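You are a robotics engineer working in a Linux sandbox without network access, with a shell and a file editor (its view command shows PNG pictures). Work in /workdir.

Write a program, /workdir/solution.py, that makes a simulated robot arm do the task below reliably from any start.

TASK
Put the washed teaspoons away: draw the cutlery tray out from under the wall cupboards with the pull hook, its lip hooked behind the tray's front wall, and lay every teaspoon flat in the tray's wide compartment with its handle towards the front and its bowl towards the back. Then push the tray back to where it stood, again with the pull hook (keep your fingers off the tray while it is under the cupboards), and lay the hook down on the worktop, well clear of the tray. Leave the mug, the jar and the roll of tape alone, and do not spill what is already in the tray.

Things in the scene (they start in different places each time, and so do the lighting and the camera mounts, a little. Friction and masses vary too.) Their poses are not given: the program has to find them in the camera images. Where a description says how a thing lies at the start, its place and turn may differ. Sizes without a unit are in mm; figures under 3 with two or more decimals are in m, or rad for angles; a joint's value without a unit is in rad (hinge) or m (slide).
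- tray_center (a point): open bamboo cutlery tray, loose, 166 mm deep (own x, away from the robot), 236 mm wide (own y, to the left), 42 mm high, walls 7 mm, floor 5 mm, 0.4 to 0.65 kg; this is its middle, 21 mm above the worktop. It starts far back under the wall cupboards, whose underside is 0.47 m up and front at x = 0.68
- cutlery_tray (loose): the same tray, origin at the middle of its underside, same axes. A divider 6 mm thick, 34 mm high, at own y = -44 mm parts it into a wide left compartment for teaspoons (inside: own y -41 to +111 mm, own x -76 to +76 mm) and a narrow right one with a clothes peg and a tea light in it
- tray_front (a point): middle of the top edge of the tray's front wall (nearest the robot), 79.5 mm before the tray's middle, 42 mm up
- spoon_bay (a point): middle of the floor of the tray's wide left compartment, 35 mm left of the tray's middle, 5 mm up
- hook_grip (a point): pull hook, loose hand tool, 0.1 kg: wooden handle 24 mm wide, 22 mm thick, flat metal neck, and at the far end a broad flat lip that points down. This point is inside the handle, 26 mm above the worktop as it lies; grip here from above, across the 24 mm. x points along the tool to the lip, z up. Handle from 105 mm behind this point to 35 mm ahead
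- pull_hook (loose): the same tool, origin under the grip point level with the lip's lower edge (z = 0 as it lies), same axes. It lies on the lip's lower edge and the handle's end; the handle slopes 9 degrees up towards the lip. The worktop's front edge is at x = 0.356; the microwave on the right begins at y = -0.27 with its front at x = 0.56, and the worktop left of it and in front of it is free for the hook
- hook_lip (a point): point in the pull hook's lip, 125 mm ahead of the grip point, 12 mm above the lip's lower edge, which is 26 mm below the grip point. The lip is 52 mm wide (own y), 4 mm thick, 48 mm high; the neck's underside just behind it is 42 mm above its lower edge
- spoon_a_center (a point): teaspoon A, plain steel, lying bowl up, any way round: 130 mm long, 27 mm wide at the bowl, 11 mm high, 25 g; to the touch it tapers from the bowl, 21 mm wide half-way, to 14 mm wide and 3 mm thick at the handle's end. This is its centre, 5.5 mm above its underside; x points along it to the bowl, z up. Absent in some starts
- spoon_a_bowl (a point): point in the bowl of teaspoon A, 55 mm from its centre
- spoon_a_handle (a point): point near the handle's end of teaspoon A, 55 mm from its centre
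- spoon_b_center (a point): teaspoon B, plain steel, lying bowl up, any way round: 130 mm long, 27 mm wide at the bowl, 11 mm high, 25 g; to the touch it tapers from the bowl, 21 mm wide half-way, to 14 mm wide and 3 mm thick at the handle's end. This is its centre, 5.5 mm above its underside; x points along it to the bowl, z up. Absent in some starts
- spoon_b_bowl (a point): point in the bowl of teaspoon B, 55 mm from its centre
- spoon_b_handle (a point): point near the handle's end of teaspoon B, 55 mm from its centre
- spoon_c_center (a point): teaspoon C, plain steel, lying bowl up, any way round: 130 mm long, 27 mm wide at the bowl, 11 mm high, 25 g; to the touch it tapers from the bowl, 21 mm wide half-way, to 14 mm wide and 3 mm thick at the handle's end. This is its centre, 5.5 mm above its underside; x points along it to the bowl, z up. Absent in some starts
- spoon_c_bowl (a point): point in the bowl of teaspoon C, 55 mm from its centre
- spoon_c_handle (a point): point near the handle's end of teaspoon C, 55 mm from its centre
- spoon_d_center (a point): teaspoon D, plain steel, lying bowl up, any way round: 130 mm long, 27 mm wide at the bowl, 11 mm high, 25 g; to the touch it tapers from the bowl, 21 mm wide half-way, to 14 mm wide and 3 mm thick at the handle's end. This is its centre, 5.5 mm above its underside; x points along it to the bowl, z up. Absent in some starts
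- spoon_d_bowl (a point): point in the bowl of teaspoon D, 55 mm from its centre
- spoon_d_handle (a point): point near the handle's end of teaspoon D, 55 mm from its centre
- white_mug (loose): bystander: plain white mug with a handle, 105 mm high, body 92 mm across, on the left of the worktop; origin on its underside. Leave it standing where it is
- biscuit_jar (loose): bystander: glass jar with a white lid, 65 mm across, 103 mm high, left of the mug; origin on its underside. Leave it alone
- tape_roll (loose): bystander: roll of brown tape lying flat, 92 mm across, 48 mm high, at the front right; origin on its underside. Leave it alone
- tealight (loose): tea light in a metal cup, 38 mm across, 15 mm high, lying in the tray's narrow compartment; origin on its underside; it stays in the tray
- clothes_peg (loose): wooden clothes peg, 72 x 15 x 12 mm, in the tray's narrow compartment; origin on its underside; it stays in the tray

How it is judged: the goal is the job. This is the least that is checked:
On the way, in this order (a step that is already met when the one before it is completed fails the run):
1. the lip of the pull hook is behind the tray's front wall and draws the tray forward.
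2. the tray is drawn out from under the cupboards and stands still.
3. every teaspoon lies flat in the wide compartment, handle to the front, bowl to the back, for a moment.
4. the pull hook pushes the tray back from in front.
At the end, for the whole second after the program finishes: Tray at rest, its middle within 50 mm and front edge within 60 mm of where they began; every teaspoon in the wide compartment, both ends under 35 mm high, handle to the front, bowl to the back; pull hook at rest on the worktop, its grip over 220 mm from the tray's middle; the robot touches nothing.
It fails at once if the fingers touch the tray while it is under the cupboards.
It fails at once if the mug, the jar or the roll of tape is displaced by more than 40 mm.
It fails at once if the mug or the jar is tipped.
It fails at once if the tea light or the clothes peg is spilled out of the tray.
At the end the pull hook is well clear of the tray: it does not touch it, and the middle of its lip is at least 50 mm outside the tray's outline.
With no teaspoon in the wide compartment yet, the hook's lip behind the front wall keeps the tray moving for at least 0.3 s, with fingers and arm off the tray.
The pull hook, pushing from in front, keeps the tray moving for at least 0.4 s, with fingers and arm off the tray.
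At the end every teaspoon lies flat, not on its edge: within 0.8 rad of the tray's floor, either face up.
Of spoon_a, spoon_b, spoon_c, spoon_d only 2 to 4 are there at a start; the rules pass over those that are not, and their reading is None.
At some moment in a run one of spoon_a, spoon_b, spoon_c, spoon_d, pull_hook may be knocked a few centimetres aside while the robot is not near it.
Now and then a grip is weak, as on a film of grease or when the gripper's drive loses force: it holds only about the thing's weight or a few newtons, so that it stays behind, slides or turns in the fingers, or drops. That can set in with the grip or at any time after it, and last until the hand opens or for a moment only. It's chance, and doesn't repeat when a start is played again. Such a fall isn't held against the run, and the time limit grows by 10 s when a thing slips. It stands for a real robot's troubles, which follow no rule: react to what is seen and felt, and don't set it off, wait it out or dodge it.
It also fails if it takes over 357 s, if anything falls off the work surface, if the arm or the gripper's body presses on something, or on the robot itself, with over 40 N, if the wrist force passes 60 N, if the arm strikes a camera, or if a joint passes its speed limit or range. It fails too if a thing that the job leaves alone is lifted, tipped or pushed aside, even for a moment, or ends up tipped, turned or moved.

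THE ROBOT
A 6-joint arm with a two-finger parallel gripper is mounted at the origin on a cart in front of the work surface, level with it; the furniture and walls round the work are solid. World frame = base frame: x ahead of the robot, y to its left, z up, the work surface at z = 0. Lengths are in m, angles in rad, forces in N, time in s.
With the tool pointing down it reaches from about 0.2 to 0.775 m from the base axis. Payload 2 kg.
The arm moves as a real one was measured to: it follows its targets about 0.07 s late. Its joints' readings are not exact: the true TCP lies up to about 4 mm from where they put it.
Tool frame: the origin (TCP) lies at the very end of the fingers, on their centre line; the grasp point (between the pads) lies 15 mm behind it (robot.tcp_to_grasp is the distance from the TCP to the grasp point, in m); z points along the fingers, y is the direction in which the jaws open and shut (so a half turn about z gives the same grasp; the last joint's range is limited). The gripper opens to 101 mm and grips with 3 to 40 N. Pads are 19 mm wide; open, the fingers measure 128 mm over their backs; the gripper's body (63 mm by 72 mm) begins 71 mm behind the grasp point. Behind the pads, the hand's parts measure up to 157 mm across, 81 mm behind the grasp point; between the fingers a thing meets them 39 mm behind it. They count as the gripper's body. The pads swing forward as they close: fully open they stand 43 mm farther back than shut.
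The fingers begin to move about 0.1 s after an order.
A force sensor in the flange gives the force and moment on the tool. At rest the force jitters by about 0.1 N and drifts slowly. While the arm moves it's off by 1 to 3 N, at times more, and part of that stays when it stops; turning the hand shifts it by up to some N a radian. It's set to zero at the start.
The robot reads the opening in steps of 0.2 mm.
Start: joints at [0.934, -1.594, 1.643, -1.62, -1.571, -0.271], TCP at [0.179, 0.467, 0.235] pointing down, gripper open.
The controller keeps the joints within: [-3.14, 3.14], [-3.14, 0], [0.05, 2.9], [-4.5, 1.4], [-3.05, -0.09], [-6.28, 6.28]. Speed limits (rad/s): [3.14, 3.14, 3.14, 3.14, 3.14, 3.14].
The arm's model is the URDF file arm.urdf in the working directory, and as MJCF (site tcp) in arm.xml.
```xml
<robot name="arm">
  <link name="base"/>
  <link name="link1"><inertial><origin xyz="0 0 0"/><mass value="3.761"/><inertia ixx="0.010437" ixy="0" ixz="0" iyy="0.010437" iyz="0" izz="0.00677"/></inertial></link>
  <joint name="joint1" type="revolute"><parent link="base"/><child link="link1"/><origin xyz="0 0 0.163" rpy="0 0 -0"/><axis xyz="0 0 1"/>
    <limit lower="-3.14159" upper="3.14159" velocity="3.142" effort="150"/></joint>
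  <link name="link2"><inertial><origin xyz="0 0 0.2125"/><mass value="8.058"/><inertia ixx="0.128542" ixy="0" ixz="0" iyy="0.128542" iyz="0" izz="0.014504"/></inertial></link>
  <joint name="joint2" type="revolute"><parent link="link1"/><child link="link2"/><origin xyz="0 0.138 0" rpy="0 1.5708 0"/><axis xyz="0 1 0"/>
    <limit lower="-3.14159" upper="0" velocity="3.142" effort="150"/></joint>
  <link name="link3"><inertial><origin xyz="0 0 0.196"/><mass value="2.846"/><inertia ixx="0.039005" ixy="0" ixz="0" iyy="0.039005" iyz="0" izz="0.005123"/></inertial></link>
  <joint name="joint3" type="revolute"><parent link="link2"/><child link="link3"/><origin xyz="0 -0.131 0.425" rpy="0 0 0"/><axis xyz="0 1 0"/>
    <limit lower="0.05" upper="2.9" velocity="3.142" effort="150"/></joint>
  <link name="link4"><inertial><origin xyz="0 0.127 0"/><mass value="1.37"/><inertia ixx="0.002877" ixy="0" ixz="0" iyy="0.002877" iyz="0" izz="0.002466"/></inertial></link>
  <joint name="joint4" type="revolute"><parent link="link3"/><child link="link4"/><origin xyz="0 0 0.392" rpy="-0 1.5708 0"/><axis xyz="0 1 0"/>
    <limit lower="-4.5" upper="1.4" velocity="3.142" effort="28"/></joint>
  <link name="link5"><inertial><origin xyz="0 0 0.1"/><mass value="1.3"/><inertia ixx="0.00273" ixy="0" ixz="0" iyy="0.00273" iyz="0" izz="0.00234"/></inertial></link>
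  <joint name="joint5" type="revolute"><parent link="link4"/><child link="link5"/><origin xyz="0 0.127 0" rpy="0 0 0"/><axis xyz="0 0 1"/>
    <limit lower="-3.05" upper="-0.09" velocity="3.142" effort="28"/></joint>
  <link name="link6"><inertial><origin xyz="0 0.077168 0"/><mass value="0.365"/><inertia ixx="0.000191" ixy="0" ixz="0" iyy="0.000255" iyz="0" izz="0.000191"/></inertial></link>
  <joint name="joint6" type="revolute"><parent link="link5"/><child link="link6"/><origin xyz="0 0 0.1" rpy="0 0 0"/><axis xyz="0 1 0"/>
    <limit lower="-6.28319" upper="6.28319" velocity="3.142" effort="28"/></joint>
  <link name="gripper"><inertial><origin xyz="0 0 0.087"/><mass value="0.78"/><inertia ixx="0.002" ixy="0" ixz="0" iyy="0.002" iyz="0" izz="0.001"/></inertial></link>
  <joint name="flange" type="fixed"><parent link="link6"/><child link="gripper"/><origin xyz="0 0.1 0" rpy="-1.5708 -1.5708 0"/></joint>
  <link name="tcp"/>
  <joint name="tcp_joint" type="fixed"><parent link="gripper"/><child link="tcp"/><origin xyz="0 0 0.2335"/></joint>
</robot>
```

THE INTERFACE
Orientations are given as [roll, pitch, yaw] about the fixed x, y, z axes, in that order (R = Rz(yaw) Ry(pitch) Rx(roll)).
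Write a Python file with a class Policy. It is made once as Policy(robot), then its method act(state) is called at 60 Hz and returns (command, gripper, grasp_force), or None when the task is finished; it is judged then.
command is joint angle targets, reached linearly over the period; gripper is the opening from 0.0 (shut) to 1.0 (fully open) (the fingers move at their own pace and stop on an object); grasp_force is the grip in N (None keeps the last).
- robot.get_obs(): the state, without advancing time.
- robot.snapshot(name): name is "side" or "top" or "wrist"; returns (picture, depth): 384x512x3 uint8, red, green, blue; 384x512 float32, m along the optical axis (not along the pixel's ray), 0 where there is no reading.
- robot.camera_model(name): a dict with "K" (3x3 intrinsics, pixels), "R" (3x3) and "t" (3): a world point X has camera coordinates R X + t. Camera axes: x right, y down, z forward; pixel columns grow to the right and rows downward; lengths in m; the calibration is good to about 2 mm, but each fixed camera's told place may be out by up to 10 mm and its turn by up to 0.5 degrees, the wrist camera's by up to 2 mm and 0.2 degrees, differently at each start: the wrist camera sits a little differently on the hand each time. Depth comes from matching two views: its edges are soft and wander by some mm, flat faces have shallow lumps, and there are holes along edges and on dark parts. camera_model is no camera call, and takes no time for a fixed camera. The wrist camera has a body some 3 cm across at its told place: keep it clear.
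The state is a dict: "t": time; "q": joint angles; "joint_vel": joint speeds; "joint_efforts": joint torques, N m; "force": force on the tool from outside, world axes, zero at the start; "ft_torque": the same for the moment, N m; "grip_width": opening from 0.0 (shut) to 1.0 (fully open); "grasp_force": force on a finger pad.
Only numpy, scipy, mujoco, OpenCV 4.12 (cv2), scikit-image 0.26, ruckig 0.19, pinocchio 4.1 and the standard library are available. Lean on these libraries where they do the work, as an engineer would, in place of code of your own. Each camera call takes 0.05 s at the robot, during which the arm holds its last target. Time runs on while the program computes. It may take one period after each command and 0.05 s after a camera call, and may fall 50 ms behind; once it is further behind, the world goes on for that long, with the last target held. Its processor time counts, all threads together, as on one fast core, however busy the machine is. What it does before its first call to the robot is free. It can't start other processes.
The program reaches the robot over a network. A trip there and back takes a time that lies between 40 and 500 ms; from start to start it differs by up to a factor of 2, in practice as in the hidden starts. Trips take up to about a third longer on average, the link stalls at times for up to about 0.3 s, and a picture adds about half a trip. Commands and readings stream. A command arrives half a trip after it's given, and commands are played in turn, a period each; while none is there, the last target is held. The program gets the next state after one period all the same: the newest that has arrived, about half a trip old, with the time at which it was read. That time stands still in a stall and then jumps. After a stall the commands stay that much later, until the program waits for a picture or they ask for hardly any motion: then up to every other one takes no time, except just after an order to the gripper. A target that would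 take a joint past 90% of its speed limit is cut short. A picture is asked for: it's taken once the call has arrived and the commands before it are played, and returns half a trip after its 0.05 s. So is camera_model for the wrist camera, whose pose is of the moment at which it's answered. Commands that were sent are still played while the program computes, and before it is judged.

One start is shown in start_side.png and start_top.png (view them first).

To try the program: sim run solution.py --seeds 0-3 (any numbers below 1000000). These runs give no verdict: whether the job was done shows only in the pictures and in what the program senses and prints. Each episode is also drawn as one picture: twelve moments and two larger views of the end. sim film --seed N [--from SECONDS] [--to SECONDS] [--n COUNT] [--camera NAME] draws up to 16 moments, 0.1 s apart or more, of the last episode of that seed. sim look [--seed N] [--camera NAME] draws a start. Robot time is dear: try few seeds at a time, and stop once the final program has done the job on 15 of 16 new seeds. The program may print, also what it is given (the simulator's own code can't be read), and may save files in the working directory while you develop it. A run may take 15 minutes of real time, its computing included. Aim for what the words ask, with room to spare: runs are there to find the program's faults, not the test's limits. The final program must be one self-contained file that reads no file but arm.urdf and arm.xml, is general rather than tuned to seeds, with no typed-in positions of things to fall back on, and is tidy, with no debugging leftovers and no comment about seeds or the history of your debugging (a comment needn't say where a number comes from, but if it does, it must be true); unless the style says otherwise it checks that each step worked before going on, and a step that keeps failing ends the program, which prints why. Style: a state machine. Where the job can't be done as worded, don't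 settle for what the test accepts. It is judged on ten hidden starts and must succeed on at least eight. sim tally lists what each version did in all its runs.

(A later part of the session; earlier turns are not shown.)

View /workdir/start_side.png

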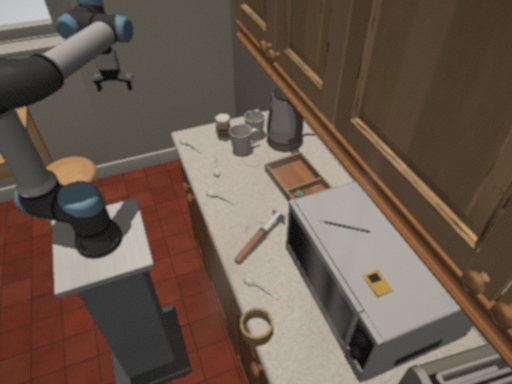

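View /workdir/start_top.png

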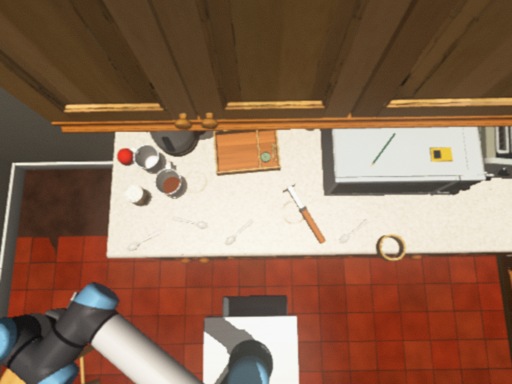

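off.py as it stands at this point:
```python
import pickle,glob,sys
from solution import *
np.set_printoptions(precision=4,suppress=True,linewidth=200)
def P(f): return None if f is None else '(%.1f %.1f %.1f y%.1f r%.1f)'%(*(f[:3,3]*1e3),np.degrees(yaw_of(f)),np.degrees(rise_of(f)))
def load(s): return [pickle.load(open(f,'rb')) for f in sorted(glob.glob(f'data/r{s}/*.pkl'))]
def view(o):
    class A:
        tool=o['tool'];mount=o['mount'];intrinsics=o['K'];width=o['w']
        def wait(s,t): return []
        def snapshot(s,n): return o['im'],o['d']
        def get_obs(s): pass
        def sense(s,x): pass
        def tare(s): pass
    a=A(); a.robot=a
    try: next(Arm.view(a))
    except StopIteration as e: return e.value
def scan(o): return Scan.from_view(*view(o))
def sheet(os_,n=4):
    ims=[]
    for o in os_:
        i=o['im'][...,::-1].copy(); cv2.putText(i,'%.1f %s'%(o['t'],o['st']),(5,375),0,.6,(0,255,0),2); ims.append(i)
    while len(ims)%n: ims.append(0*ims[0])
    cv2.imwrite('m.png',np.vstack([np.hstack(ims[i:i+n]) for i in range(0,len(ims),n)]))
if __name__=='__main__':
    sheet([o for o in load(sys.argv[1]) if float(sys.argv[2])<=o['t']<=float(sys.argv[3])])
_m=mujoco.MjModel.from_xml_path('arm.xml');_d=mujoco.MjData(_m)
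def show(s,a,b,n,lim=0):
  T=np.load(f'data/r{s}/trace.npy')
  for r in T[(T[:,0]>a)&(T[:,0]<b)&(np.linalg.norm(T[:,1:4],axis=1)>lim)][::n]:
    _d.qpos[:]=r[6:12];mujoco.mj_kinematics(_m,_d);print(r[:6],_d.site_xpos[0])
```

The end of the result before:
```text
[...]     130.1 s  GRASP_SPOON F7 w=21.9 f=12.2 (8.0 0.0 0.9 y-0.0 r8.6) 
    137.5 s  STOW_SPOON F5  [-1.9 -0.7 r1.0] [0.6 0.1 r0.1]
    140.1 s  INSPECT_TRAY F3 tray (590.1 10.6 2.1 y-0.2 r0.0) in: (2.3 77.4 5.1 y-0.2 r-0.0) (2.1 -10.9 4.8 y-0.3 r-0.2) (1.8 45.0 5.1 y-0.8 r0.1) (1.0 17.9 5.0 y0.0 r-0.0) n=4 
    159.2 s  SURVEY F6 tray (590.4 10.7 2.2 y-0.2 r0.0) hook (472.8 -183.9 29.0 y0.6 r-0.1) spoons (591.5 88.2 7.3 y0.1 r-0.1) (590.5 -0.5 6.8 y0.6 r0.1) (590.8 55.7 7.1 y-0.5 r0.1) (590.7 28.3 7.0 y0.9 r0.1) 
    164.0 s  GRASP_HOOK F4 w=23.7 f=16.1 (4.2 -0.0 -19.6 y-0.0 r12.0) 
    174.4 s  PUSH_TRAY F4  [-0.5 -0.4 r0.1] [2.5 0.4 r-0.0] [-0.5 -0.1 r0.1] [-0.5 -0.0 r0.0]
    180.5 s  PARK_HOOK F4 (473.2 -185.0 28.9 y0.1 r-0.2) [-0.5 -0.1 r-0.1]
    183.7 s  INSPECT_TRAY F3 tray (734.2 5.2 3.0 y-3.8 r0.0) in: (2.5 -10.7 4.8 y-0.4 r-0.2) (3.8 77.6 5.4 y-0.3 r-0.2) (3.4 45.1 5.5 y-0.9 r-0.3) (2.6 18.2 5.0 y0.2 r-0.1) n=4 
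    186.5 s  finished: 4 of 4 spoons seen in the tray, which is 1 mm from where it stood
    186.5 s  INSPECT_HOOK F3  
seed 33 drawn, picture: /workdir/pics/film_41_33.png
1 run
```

```bash
cd /workdir; python - <<'E'
from off import *
show(29,69.3,70.8,5); print(); show(20,66.5,67.3,4)
for s in (11,12,16,17,20,29,33):
  a=[o for o in load(s) if o['st']=='SURVEY']
  for o in a: o['mount']=a[0]['mount']
  A,B=[Scan.merged([scan(o) for o in g]).points for g in (a[:8],a[-9:-1])]
  r=[]
  for f in (lambda p:(p[:,2]>.09)&(p[:,1]>.17)&(p[:,0]<.67), lambda p:(p[:,2]>.04)&(p[:,1]<-.4)&(p[:,0]<.5)):
    a_,b_=A[f(A)][::5],B[f(B)]; r.append(np.percentile(cKDTree(b_).query(a_)[0],[50,90,97])*1e3)
  print(s,*r)
E
sed -n '600,$p' solution.py; awk 'length>110' solution.py | wc -l
```

```text
[69.325   0.1686 -0.3471  0.6379  0.0239  8.4236] [ 0.4766 -0.18    0.0564]
[69.4167  0.0348 -0.463   0.3211  0.0239  8.4226] [ 0.4767 -0.18    0.0513]
[69.5     0.2535  0.114   0.7601  0.0239  8.4248] [ 0.4768 -0.18    0.046 ]
[69.575   0.0592 -0.348   0.3655  0.0239  8.4246] [ 0.4768 -0.18    0.0408]
[69.6583  0.1297  0.0828  0.1106  0.0239  8.4247] [ 0.4768 -0.1799  0.035 ]
[69.75    0.0607 -0.325   0.3914  0.0239  8.425 ] [ 0.4769 -0.1799  0.0288]
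[69.825  -0.1397 -0.0292  0.7748  0.0239  8.4575] [ 0.4769 -0.1799  0.0241]
[69.9167  0.3634  0.0356  1.1325  0.0239  8.5627] [ 0.4771 -0.18    0.0192]
[69.9917 -0.1386  0.0086  1.53    0.0239  8.5491] [ 0.4771 -0.18    0.0158]
[70.075  -0.1064  0.0752  1.4007  0.0239  8.5418] [ 0.4771 -0.18    0.0131]
[70.1417 -2.1716  1.064   9.6634  0.0239 10.6367] [ 0.4773 -0.1801  0.0119]
[70.2333 -3.6097  1.1248 20.2137  0.0239 10.183 ] [ 0.478  -0.1807  0.0115]
[70.3333 -3.5026  1.2349 20.3477  0.0239 10.2893] [ 0.4781 -0.1806  0.0111]
[70.4    -4.21    1.3654 20.8053  0.0239 10.1629] [ 0.4781 -0.1807  0.0111]
[70.4917 -3.9444  1.1946 20.2692  0.0239 10.1226] [ 0.4781 -0.1807  0.0111]
[70.5833 -2.1109  0.7822 10.4131  0.0268  0.    ] [ 0.4777 -0.1804  0.0107]
[70.6667 -0.0108 -0.0345  1.5415  0.0371  0.    ] [ 0.4772 -0.18    0.0099]
[70.75    0.0582 -0.0065  1.8609  0.038   0.    ] [ 0.4771 -0.18    0.0099]

[66.5083 -1.4776  0.8338  0.5712  0.0237 16.3823] [ 0.4741 -0.2049  0.0665]
[66.5917  0.0153  0.0403 -0.0786  0.0237 16.3819] [ 0.4742 -0.2049  0.0665]
[66.6417  0.0202 -0.1161 -0.0063  0.0237 16.3824] [ 0.4741 -0.2049  0.0665]
[66.725  -0.2041 -0.0203 -0.0287  0.0237 11.6183] [ 0.4741 -0.2049  0.0665]
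[66.7917 -0.0274 -0.0722 -0.1234  0.0237 11.1961] [ 0.4742 -0.2049  0.0665]
[66.85   -0.1209 -0.4167 -0.0195  0.0237 11.1956] [ 0.4741 -0.205   0.0664]
[66.9083 -0.1336 -0.5588  0.1449  0.0237 11.1952] [ 0.4742 -0.205   0.0662]
[66.9833 -0.0208 -0.269   0.427   0.0237 10.3123] [ 0.4742 -0.205   0.0655]
[67.05   -0.4446  0.1596  0.5292  0.0237  7.1922] [ 0.4742 -0.205   0.0645]
[67.125  -0.023  -0.7042  0.8133  0.0237  7.164 ] [ 0.4743 -0.205   0.0625]
[67.1667 -0.3967  0.0376  1.3036  0.0219  0.    ] [ 0.4743 -0.205   0.061 ]
[67.2583 -0.8116 -0.3812  0.7481  0.0033  0.    ] [ 0.4744 -0.205   0.057 ]
11 [0.7619 1.1199 1.4071] [0.8723 1.2512 1.7985]
12 [0.6805 1.0509 1.3961] [0.8692 1.2623 1.7773]
16 [0.7201 1.0999 1.5086] [0.8674 1.1845 1.5943]
17 [0.745  1.1145 1.4803] [0.8839 1.3089 2.1051]
20 [0.7434 1.1082 1.4276] [0.8749 1.2896 1.8412]
29 [0.6797 1.0755 1.3984] [0.7507 1.2367 1.7278]
33 [0.7072 1.09   1.5092] [0.8773 1.3033 1.8641]
        q = np.array(self.state["q"])
        give = pose(*(0.005 * self.force / np.linalg.norm(self.force)))
        goal = self.inverse(give @ self.forward(q), q)
        for self.target in np.linspace(self.target, goal, 12 + int(RATE * np.abs(goal - self.target).max())):
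            yield
        for _ in range(RATE):
            yield
        self.tare()

    def wait(self, seconds):
        for _ in range(round(seconds * RATE)):
            yield from self.tick()

    def wait_until(self, condition, timeout=3.0):
        for _ in range(round(timeout * RATE)):
            if condition():
                return
            yield from self.tick()

    def settle(self):
        """Wait until the readings, which come late, show the arm at its target."""
        yield from self.wait_until(lambda: np.abs(self.state["q"] - self.target).max() < 0.001)

    def move(self, goal, speed=FAST, unwind=False):
        """Move in a straight line with least jerk; unwind may turn the hand the long way."""
        start = self.tool
        turn = turn_between(start, goal)
        if unwind and abs(self.target[5] - turn) > 4.0:
            turn += 2 * np.pi * np.sign(self.target[5] - turn)
        shares = np.linspace(0, 1, 13)
        knots = [self.target]
        for share in shares[1:]:
            tool = blend(start, goal, share, turn) @ tool_pose(0, 0, 0)
            if wrist_of(tool)[0] > CUPBOARD_X - 0.07:
                raise Setback("the wrist would come too near the cupboards")
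            knots.append(self.inverse(tool, knots[-1]))
        path = CubicSpline(shares, knots)
        length = np.linalg.norm(goal[:3, 3] - start[:3, 3])
        sweep = np.abs(path(shares, 1)).max()
        duration = max(1.875 * length / speed, 1.875 * sweep / JOINT_SPEED,
                       np.sqrt(5.8 * max(length, 0.2 * sweep) / ACCELERATION), 0.15)
        for u in np.linspace(0, 1, round(duration * RATE) + 1)[1:]:
            self.target = path(u ** 3 * (10 - 15 * u + 6 * u ** 2))
            yield from self.tick()

    def rise(self):
        """Go up to the travel height, backing away from the cupboards and the microwave."""
        start = self.tool
        goal = clear_of_cupboards(no_lower_than(start, TRAVEL_HEIGHT))
        if goal[1, 3] < MICROWAVE_Y:
            goal[0, 3] = min(goal[0, 3], TRAVEL_X)
        if goal[0, 3] < start[0, 3]:
            yield from self.move(no_lower_than(start, SPOON_CARRY_Z), GENTLE)
        if goal[2, 3] - start[2, 3] > 0.01:
            yield from self.move(goal)

    def travel(self, goal):
        """Go to a pose over the things on the worktop, making big turns in the open."""
        yield from self.rise()
        far = apart(self.tool, goal) > 0.3 or abs(turn_between(self.tool, goal)) > 0.8
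        if far and self.tool[0, 3] > TRAVEL_X + 0.07:
            yield from self.move(pose(TRAVEL_X - self.tool[0, 3]) @ self.tool)
        above = clear_of_cupboards(no_lower_than(goal, TRAVEL_HEIGHT))
        if far and goal[0, 3] > TRAVEL_X + 0.07:
            above[0, 3] = TRAVEL_X
        yield from self.move(above, unwind=far)
        if not np.allclose(above, goal):
            yield from self.move(goal)

    def open(self, opening):
        self.opening, self.least_width = opening, 0.0
        yield from self.wait_until(lambda: abs(self.width - opening) < 0.0015)

    def grip(self, force, least_width, most_width):
        """Close the fingers, check what they stop on, and watch it from then on."""
        readings = []

        def stopped():
            readings.append((self.state["t"], self.width))
            earlier = [width for t, width in readings if t < self.state["t"] - 0.2]
            closed = self.state["grasp_force"] > 0.05 or self.width < start - 0.003
            return closed and earlier and abs(earlier[-1] - self.width) < 0.0003

        start = self.width
        self.opening, self.grip_force = 0.0, force
        yield from self.wait_until(stopped, 4.0)
        if not least_width < self.width < most_width:
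            raise Setback(f"the fingers closed to {self.width * 1000:.0f} mm")
        self.least_width = least_width

    def touch_down(self, depth, force):
        """Creep down until the finger tips press with some force, and stay there."""
        yield from self.settle()
        yield from self.wait(0.3)
        self.tare()
        start = self.tool
        for drop in np.arange(0, depth, CREEP / RATE):
            self.target = self.inverse(raised(start, -drop), self.target)
            yield
            if self.force[2] > force:
                for self.target in np.linspace(self.target, self.state["q"], 6):
                    yield
                for _ in range(RATE):
                    yield
                return
        raise Setback("the finger tips met nothing")

    def drag(self, shift):
        """Move sideways, keeping the finger tips lightly pressed on what is under them."""
        start, height = self.tool, 0.0
        for share in np.sin(np.linspace(0, np.pi / 2, 4 * RATE)) ** 2:
            height += np.clip(0.00005 * (self.force[2] - DRAG_FORCE), -CREEP, CREEP) / RATE
            self.target = self.inverse(pose(*(share * shift), height) @ start, self.target)
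            yield from self.tick()

    def view(self):
        """Take a picture: points other than the hand's, and their ratio of blue to red."""
        yield from self.wait(0.2)
        picture, depth = self.robot.snapshot("wrist")
        self.sense(self.robot.get_obs())
        yield from self.wait(0.07)
        self.tare()
        rows, columns = np.indices(depth.shape)
        rays = np.dstack([columns, rows, np.ones_like(rows)]) @ np.linalg.inv(self.intrinsics).T
        local = to_world(self.mount, rays * depth[..., None])
        x, y, z = np.moveaxis(local, -1, 0)
        fingers = (np.abs(x) < 0.014) & (np.abs(y) > self.width / 2 - 0.001) & (z < 0)
        hand = (depth > 0) & (fingers | ((x < 0.04) & (z < -0.055)))
        near_hand = cv2.dilate(hand.astype(np.uint8), np.ones((7, 7))) > 0
        square = np.ones((3, 3))
        jump = cv2.dilate(depth, square) - cv2.erode(np.where(depth > 0, depth, 9), square)
        good = (depth > 0) & (jump < 0.012) & ~near_hand
        colour = picture[good] + 4.0
        return to_world(self.tool, local[good]), colour[:, 2] / colour[:, 0]


# ---------------------------------------------------------------------------------------------
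# The state machine. Each state is run by the method of its name, which returns the next state.

class State(Enum):
    SURVEY = auto()
    FEEL_WORKTOP = auto()
    DECIDE = auto()
    INSPECT_LANE = auto()
    GRASP_HOOK = auto()
    DRAW_TRAY = auto()
    PUSH_TRAY = auto()
    PARK_HOOK = auto()
    GRASP_SPOON = auto()
    DRAG_SPOON = auto()
    STOW_SPOON = auto()
    SET_SPOON_ASIDE = auto()
    INSPECT_TRAY = auto()
    INSPECT_HOOK = auto()
    LET_GO = auto()
    DONE = auto()


# Where a setback leads while the thing is still in the fingers; any other leads to LET_GO.
PUT_DOWN = {State.DRAW_TRAY: State.PARK_HOOK, State.PUSH_TRAY: State.PARK_HOOK,
            State.STOW_SPOON: State.SET_SPOON_ASIDE}

# A grasp that is not handy only serves to move the thing to where it can be grasped better.
Grasp = namedtuple("Grasp", "cost tool opening handy")
Drag = namedtuple("Drag", "cost tool opening shift")


def survey_pose(y):
    """The pose from which the camera sees the front part of the worktop around y."""
    return tool_pose(WORKTOP_EDGE_X + 0.07, y, 0.19, 0.35)


def hook_on_tray(lip_x, lip_height):
    """The hook's pose in the tray's frame, given where the lower edge of its lip is."""
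    return pose(lip_x - HOOK_LIP_X, 0, lip_height + HOOK_GRIP_Z)


def backed_off(tool):
    return tool @ pose(z=-0.05)


def viewpoint(tool):
    """The pose from which the camera looks at what a tool pose would grasp."""
    return clear_of_cupboards(tool @ pose(-0.008, 0, -0.14))


def best_grasp(grasps, obstacles):
    """The grasp of least cost, counting want of room as a cost, or None if none has room."""
    obstacles = obstacles[np.linalg.norm(obstacles[:, :2] - grasps[0].tool[:2, 3], axis=1) < 0.35]
    best, best_cost = None, np.inf
    for grasp in sorted(grasps, key=lambda grasp: grasp.cost):
        if grasp.cost >= best_cost:
            break
        room = min(AMPLE_ROOM, np.linalg.norm(wrist_of(grasp.tool) - SHOULDER) - FOLDED_REACH)
        for tool in (grasp.tool, backed_off(grasp.tool), viewpoint(grasp.tool), raised(grasp.tool, 0.05)):
            if room > LEAST_ROOM:
                room = min(room, hand_clearance(tool, grasp.opening, obstacles))
        cost = grasp.cost + 400 * (AMPLE_ROOM - room)
        if room > LEAST_ROOM and cost < best_cost:
            best, best_cost = grasp, cost
    return best


def room_at(places, shape, obstacles, ample):
    """The room, up to ample, that a shape has from obstacles at each place."""
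    low = obstacles[obstacles[:, 2] < MICROWAVE_Z]
    tree = cKDTree(thinned(low * [1, 1, 0], 0.005)[:, :2])
    outline = thinned(shape * [1, 1, 0], 0.008)
    xy = np.array([to_world(place, outline)[:, :2] for place in places])
    return np.minimum(tree.query(xy, distance_upper_bound=ample)[0].min(axis=1), ample)


def lies_clear(hook, tray):
    """Whether the hook rests on the worktop, well clear of the tray."""
    lip = to_local(tray, to_world(hook, np.array([HOOK_LIP_X, 0, 0])))
    return (box_distance(lip[:2], 0, TRAY_HALF) > 0.06 and apart(hook, tray) > 0.24
            and abs(rise_of(hook)) < 0.08)


class Policy:
    def __init__(self, robot):
        self.arm = Arm(robot)
        self.tcp_to_grasp = robot.tcp_to_grasp
        self.calibrated = False         # the camera's heights agree with the sense of touch
        self.fixtures = None            # points of everything that is to be left alone
        self.bystanders = None          # plan view of the same
        self.tray = self.tray_home = self.tray_out = self.hook = None
        self.spoons, self.spoon_count = [], 0
        self.surveyed = False           # no spoon has been handled since the last survey
        self.spoon = None               # the spoon to be grasped
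        self.job = None                 # the state that follows the grasp
        self.in_hand = None             # the held thing's pose in the tool frame
        self.steps = self.run()

    def act(self, state):
        self.arm.sense(state)
        try:
            next(self.steps)
        except StopIteration:
            return None
        return self.arm.command

    def say(self, message):
        print(f"{self.arm.state['t']:5.1f} s  {message}")

    def run(self):
        state, visits, setbacks = State.SURVEY, Counter(), Counter()
        while state is not State.DONE:
            visits[state] += 1
            if visits[State.DECIDE] > MAX_DECISIONS:
                self.say("giving up, as the same jobs keep coming round without progress")
                return
            try:
                following = yield from getattr(self, state.name.lower())()
            except Setback as setback:
                setbacks[state] += 1
                self.say(f"{state.name} failed: {setback}")
                if setbacks[state] > MAX_SETBACKS:
                    self.say(f"giving up, as {state.name} keeps failing")
                    return
                holding = self.arm.least_width > 0
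                following = self.job = PUT_DOWN.get(state, State.LET_GO) if holding else State.LET_GO
            state = following

    # What is known

    def is_on_tray(self, spoon):
        return box_distance(to_local(self.tray, spoon[:3, 3])[:2], 0, TRAY_HALF) < 0

    def is_stowed(self, spoon):
        local = np.linalg.inv(self.tray) @ spoon
        ends = to_world(local, np.array([[-0.058, 0, 0.0055], [0.058, 0, 0.0055]]))
        return (box_distance(ends[:, :2], BAY_CENTRE, BAY_HALF).max() < 0
                and ends[:, 2].max() < 0.026 and abs(yaw_of(local)) < 0.4)

    def tray_is_out(self):
        return to_world(self.tray, TRAY_SHAPE)[:, 0].max() < CUPBOARD_X + 0.005

    def tray_is_home(self):
        return (apart(self.tray, self.tray_home) < 0.022
                and abs(turn_between(self.tray, self.tray_home)) < 0.2)

    def tray_lane(self):
        """Points of the tray along its way in and out."""
        turn = turn_between(self.tray, self.tray_out)
< truncated lines 324-523 >
...f"{np.degrees(rise_of(change)):.0f} degrees in the fingers")

    def check_held_hook(self, most_slide=0.012, most_turn=0.1):
        points, _ = yield from self.arm.view()
        self.update_hold(fit_hook(points[points[:, 2] > 0.018], self.held)[1], most_slide, most_turn)

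    def check_held_spoon(self):
        points, blueness = yield from self.arm.view()
        steel = points[(blueness > 0.62) & (points[:, 2] > self.tray[2, 3] + TRAY_HEIGHT + 0.006)]
        steel = steel[on_grid(steel)]
        steel = steel[self.bystanders[cells_of(steel)] == 0]
        self.update_hold(fit_held_spoon(steel, self.held, self.arm.camera), 0.015, 0.2)

    def bring_hook(self, goal):
        """Carry the hook to a pose, or to just above it.

        It stays low where the way is free, so that it has not far to fall.
        """
        route = self.low_route(goal)
        if route is None:
            route = [raised(hook, self.tray[2, 3] + LIP_CARRY_Z - to_world(hook, HOOK_SHAPE)[:, 2].min())
                     for hook in (self.held, goal)]
        for waypoint in route:
            yield from self.carry(waypoint)

    def approach_tray(self, height):
        """Lift the hook off the worktop, and bring its lip just before the tray's front wall."""
        yield from self.carry(raised(self.held, height))
        yield from self.check_held_hook()
        goal = self.tray @ hook_on_tray(LIP_BEFORE_WALL - LIP_GAP, height)
        yield from self.bring_hook(goal)
        yield from self.check_held_hook()
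        yield from self.carry(goal, SLIDE)

    def slide_tray(self, goal, contact):
        """Move the tray with the hook in short strokes, checking the hold after each."""
        start = self.tray
        yield from self.carry(start @ contact, SLIDE)
        strokes = int(np.ceil(apart(start, goal) / STROKE))
        for share in np.linspace(0, 1, strokes + 1)[1:]:
            tray = blend(start, goal, share, turn_between(start, goal))
            yield from self.carry(tray @ contact, SLIDE)
            self.spoons = [tray @ np.linalg.inv(self.tray) @ spoon if self.is_on_tray(spoon) else spoon
                           for spoon in self.spoons]
            self.tray = tray
            yield from self.check_held_hook()

    def reach(self, grasp):
        self.arm.opening = grasp.opening
        yield from self.arm.move(backed_off(grasp.tool))
        yield from self.arm.open(grasp.opening)
        yield from self.arm.move(grasp.tool, 1.5 * SLIDE)

    def release(self, opening):
        yield from self.arm.wait(0.15)
        yield from self.arm.open(opening)
        yield from self.arm.move(backed_off(self.arm.tool), GENTLE)

    # States

    def survey(self):
        """Look over the whole worktop for the tray, the hook and the spoons."""
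        views = [survey_pose(y) for y in np.linspace(SEARCH_Y, -SEARCH_Y, 5)]
        views += [tool_pose(0.55, y, 0.2, 0.7) for y in np.linspace(MICROWAVE_Y + 0.15, SEARCH_Y, 3)]
        if self.arm.tool[1, 3] < 0:
            views = views[4::-1] + views[:4:-1]
        scans = []
        for view in views:
            yield from self.arm.travel(view)
            yield from self.arm.open(MAX_OPENING)
            scans.append((yield from self.scan()))
        tray = find_tray(Scan.merged(scans)) if self.tray is None else self.tray
        if tray is None:
            raise Setback("the tray is not to be seen")
        scans.append((yield from self.scan_tray(tray)))
        scan = Scan.merged(scans)
        hook = find_hook(scan, self.tray)
        if hook is None:
            raise Setback("the hook is not to be seen lying upright")
        self.hook = hook
        if self.fixtures is None:
            self.note_start(scan)
        self.spoons = find_spoons(scan, self.tray, self.hook, self.bystanders)
        self.spoon_count = max(self.spoon_count, len(self.spoons))
        if not self.spoons:
            raise Setback("no spoon is to be seen")
        self.surveyed = True
        return State.FEEL_WORKTOP if not self.calibrated else State.DECIDE

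    def note_start(self, scan):
        """Remember the tray's place and what else stands about; choose where to draw it to."""
        self.tray_home = self.tray
        tall = scan.points[scan.points[:, 2] > 0.018]
        tall = tall[box_distance(to_local(self.tray, tall)[:, :2], 0, TRAY_HALF) > 0.015]
        # The margin is wide because the hook may have been knocked between two views.
        near_hook = box_distance(to_local(self.hook, tall)[:, :2], (0.01, 0), (0.12, 0.03)) < 0.11
        tall = thinned(tall[~near_hook | (tall[:, 2] > 0.058)], 0.005)
        tall = tall[cKDTree(tall).query_ball_point(tall, 0.01, return_length=True) > 5]
        self.bystanders = cv2.dilate(plan_view(tall), disc(0.012))
        self.fixtures = np.vstack([tall, furniture_shape()])
        x, y, z = self.tray[:3, 3]
        y -= (x - TRAY_OUT_X) * np.tan(yaw_of(self.tray) / 2)
        places = [pose(TRAY_OUT_X, y + aside, z) for aside in (0, -0.01, 0.01, -0.02, 0.02, -0.03, 0.03)]
        self.tray_out = places[np.argmax(room_at(places, TRAY_SHAPE, self.fixtures, 0.03))]

    def feel_worktop(self):
        """Touch the worktop once, as the camera alone gives its height too roughly for a spoon."""
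        place = pose(*self.free_place([0.0])[:2, 3])
        tool = tool_pose(0, 0, PAD_HALF_WIDTH * np.sin(SPOON_LEAN), SPOON_LEAN)
        self.arm.opening = 0.0
        yield from self.arm.travel(viewpoint(place @ tool))
        points, _ = yield from self.arm.view()
        near = np.linalg.norm(points[:, :2] - place[:2, 3], axis=1) < 0.04
        expected = raised(place @ tool, np.median(points[near, 2]))
        yield from self.arm.move(raised(expected, 0.007), GENTLE)
        yield from self.arm.touch_down(0.015, TOUCH_FORCE)
        error = self.arm.tool[2, 3] - expected[2, 3]
        self.arm.mount = pose(z=-error) @ self.arm.mount
        self.tray, self.tray_home, self.tray_out = (
            raised(tray, error) for tray in (self.tray, self.tray_home, self.tray_out))
        self.calibrated = True
        return State.DECIDE

    def decide(self):
        yield
        loose = [spoon for spoon in self.spoons if not self.is_stowed(spoon)]
        if loose and self.tray_is_out():
            return self.choose_spoon(loose, State.STOW_SPOON)
        if loose and self.spoons_in_lane():
            return self.choose_spoon(self.spoons_in_lane(), State.SET_SPOON_ASIDE)
        if loose:
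            return State.INSPECT_LANE
        if not self.surveyed:
            return State.SURVEY
        if not self.tray_is_home():
            self.job = State.PUSH_TRAY
        elif not lies_clear(self.hook, self.tray):
            self.job = State.PARK_HOOK
        else:
            return State.INSPECT_HOOK
        return State.GRASP_HOOK

    def choose_spoon(self, spoons, job):
        """Go for the nearest spoon that can be grasped, or else make room around one."""
        for plan, state in ((self.plan_spoon_grasp, State.GRASP_SPOON), (self.plan_drag, State.DRAG_SPOON)):
            for spoon in sorted(spoons, key=lambda spoon: apart(spoon, self.tray)):
                if plan(spoon) is not None:
                    self.spoon, self.job = spoon, job
                    return state
        if self.job is not State.PARK_HOOK and min(apart(s, self.hook) for s in spoons) < 0.15:
            self.job = State.PARK_HOOK
            return State.GRASP_HOOK
        raise Setback("there is no room for the fingers beside a spoon")

    def inspect_lane(self):
        """Make sure that no spoon has come to lie in the tray's way."""
        self.arm.opening = MAX_OPENING
        yield from self.arm.travel(survey_pose(self.tray_out[1, 3]))
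        self.update_spoons(self.spoons_in((yield from self.scan())))
        self.job = State.DRAW_TRAY
        return State.DECIDE if self.spoons_in_lane() else State.GRASP_HOOK

    def grasp_hook(self):
        for _ in range(3):
            expected = self.hook
            yield from self.look_for_hook()
            if apart(self.hook, expected) < 0.02:
                break
        grasp = self.plan_hook_grasp()
        if grasp is None:
            raise Setback("there is no room for the fingers beside the hook's handle")
        yield from self.reach(grasp)
        yield from self.arm.grip(HOOK_FORCE, 0.02, 0.03)
        self.in_hand = np.linalg.inv(grasp.tool) @ self.hook
        if not grasp.handy:
            self.job = State.PARK_HOOK
        return self.job

    def draw_tray(self):
        """Bring the lip over the front wall, lower it behind the wall and pull."""
        yield from self.approach_tray(LIP_DRAW_Z)
        yield from self.carry(self.tray @ hook_on_tray(LIP_BEFORE_WALL - LIP_GAP, LIP_CARRY_Z))
        yield from self.carry(self.tray @ hook_on_tray(LIP_BEHIND_WALL + LIP_GAP, LIP_CARRY_Z))
        yield from self.check_held_hook()
        yield from self.carry(self.tray @ hook_on_tray(LIP_BEHIND_WALL + LIP_GAP, LIP_DRAW_Z), SLIDE)
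        yield from self.slide_tray(self.tray_out, hook_on_tray(LIP_BEHIND_WALL, LIP_DRAW_Z))
        yield from self.carry(self.held @ pose(LIP_GAP))
        return State.PARK_HOOK

    def push_tray(self):
        """Set the lip against the outside of the front wall and push."""
        yield from self.approach_tray(LIP_PUSH_Z)
        yield from self.slide_tray(self.tray_home, hook_on_tray(LIP_BEFORE_WALL, LIP_PUSH_Z))
        yield from self.carry(self.held @ pose(-2 * LIP_GAP))
        return State.PARK_HOOK

    def park_hook(self):
        place = self.parking_place()
        yield from self.bring_hook(raised(place, LIP_DRAW_Z))
        yield from self.check_held_hook(np.inf, np.inf)
        self.arm.grip_force = LIGHT_GRIP
        yield from self.carry(raised(place, 0.002), SLIDE)
        yield from self.release(self.arm.width + 0.014)
        self.hook = place
        yield from self.look_for_hook()
        return State.INSPECT_TRAY

    def grasp_spoon(self):
        grasp = yield from self.aim_at_spoon(self.plan_spoon_grasp)
        if grasp is None:
            return State.DECIDE
        yield from self.reach(grasp)
        self.surveyed = False
        yield from self.arm.grip(SPOON_FORCE, 0.008, 0.03)
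        self.in_hand = np.linalg.inv(grasp.tool) @ self.spoon
        self.spoons = [other for other in self.spoons if other is not self.spoon]
        outline = to_world(self.spoon, SPOON_SHAPE)
        if under_microwave(outline).any():
            slide_out = pose(MICROWAVE_X - 0.015 - outline[:, 0].max(), 0, 0.001)
            yield from self.arm.move(slide_out @ grasp.tool, SLIDE)
        return self.job if grasp.handy else State.SET_SPOON_ASIDE

    def drag_spoon(self):
        """Press lightly on a spoon that lies against something, and slide it into the open."""
        drag = yield from self.aim_at_spoon(self.plan_drag)
        if drag is None:
            return State.DECIDE
        yield from self.reach(drag._replace(tool=raised(drag.tool, 0.004)))
        yield from self.arm.touch_down(0.014, DRAG_FORCE)
        yield from self.arm.drag(drag.shift)
        yield from self.arm.move(backed_off(self.arm.tool), GENTLE)
        self.arm.opening = SPOON_OPENING
        yield from self.arm.move(viewpoint(pose(*drag.shift) @ drag.tool))
        if apart((yield from self.look_for_spoon(self.spoon)), self.spoon) < 0.01:
            raise Setback("the spoon did not come along")
        return State.DECIDE

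    def stow_spoon(self):
        """Line the spoon up in front of the tray, bring it in low and lay it down."""
        slot = self.free_slot()
        above = raised(slot, SPOON_CARRY_Z - TRAY_FLOOR)
        staging = self.tool_for(above @ pose(TRAVEL_X - slot[0, 3]))
        yield from self.arm.rise()
        yield from self.check_held_spoon()
        yield from self.arm.travel(staging)
        yield from self.carry(above, FAST)
        yield from self.check_held_spoon()
        opening = self.arm.width + 0.006
        others = np.vstack([np.empty((0, 3)), *self.spoon_points()])
        walls = to_world(self.tray, TRAY_SHAPE)
        for height in np.arange(0.002, 0.04, 0.002):
            tool = self.tool_for(raised(slot, height))
            lowest = tool[2, 3] - PAD_HALF_WIDTH * abs(tool[2, 0]) + tip_setback(self.arm.width)
            if (lowest > slot[2, 3] + 0.002
                    and hand_clearance(tool, opening, np.vstack([others, walls])) > 0.0015):
                break
        else:
            raise Setback("there is no room for the hand in the compartment")
        yield from self.carry(above)
        yield from self.arm.move(tool, 1.5 * SLIDE)
        yield from self.release(opening)
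        return State.INSPECT_TRAY

    def set_spoon_aside(self):
        place = self.free_place([yaw_of(self.held), 0.0, np.pi / 2, -np.pi / 2])
        tool = self.tool_for(raised(place, 0.004))
        yield from self.arm.travel(viewpoint(tool))
        yield from self.arm.move(backed_off(tool))
        self.arm.grip_force = LIGHT_GRIP
        yield from self.arm.move(tool, SLIDE)
        yield from self.release(SPOON_OPENING)
        self.spoons.append(place)
        yield from self.arm.move(viewpoint(tool))
        yield from self.look_for_spoon(place)
        return State.DECIDE

    def inspect_tray(self):
        """See where the tray stands and what lies in it, and judge the last job by that."""
        before = sum(map(self.is_stowed, self.spoons))
        self.spoons = [spoon for spoon in self.spoons if not self.is_on_tray(spoon)]
        seen = self.spoons_in((yield from self.scan_tray(self.tray)))
        self.update_spoons([spoon for spoon in seen if not self.is_on_tray(spoon)])
        self.spoons += filter(self.is_on_tray, seen)
        if self.job is State.DRAW_TRAY and not self.tray_is_out():
            raise Setback("the tray is not out from under the cupboards")
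        if self.job is State.PUSH_TRAY and not self.tray_is_home():
            raise Setback("the tray is not back where it stood")
        if self.job is State.STOW_SPOON and sum(map(self.is_stowed, self.spoons)) <= before:
            raise Setback("the spoon does not lie properly in the compartment")
        return State.DECIDE

    def inspect_hook(self):
        """Last of all, see that the hook still lies clear of the tray."""
        yield from self.look_for_hook()
        if not lies_clear(self.hook, self.tray):
            return State.DECIDE
        self.say(f"finished: {len(self.spoons)} of {self.spoon_count} spoons seen in the tray, "
                 f"which is {apart(self.tray, self.tray_home) * 1000:.0f} mm from where it stood")
        return State.DONE

    def let_go(self):
        """Empty the hand where it is, and start afresh."""
        yield from self.arm.open(max(self.arm.width + 0.008, 0.03))
        if self.arm.tool[2, 3] < TRAVEL_HEIGHT - 0.05:
            yield from self.arm.move(backed_off(self.arm.tool), GENTLE)
        return State.SURVEY
1
```

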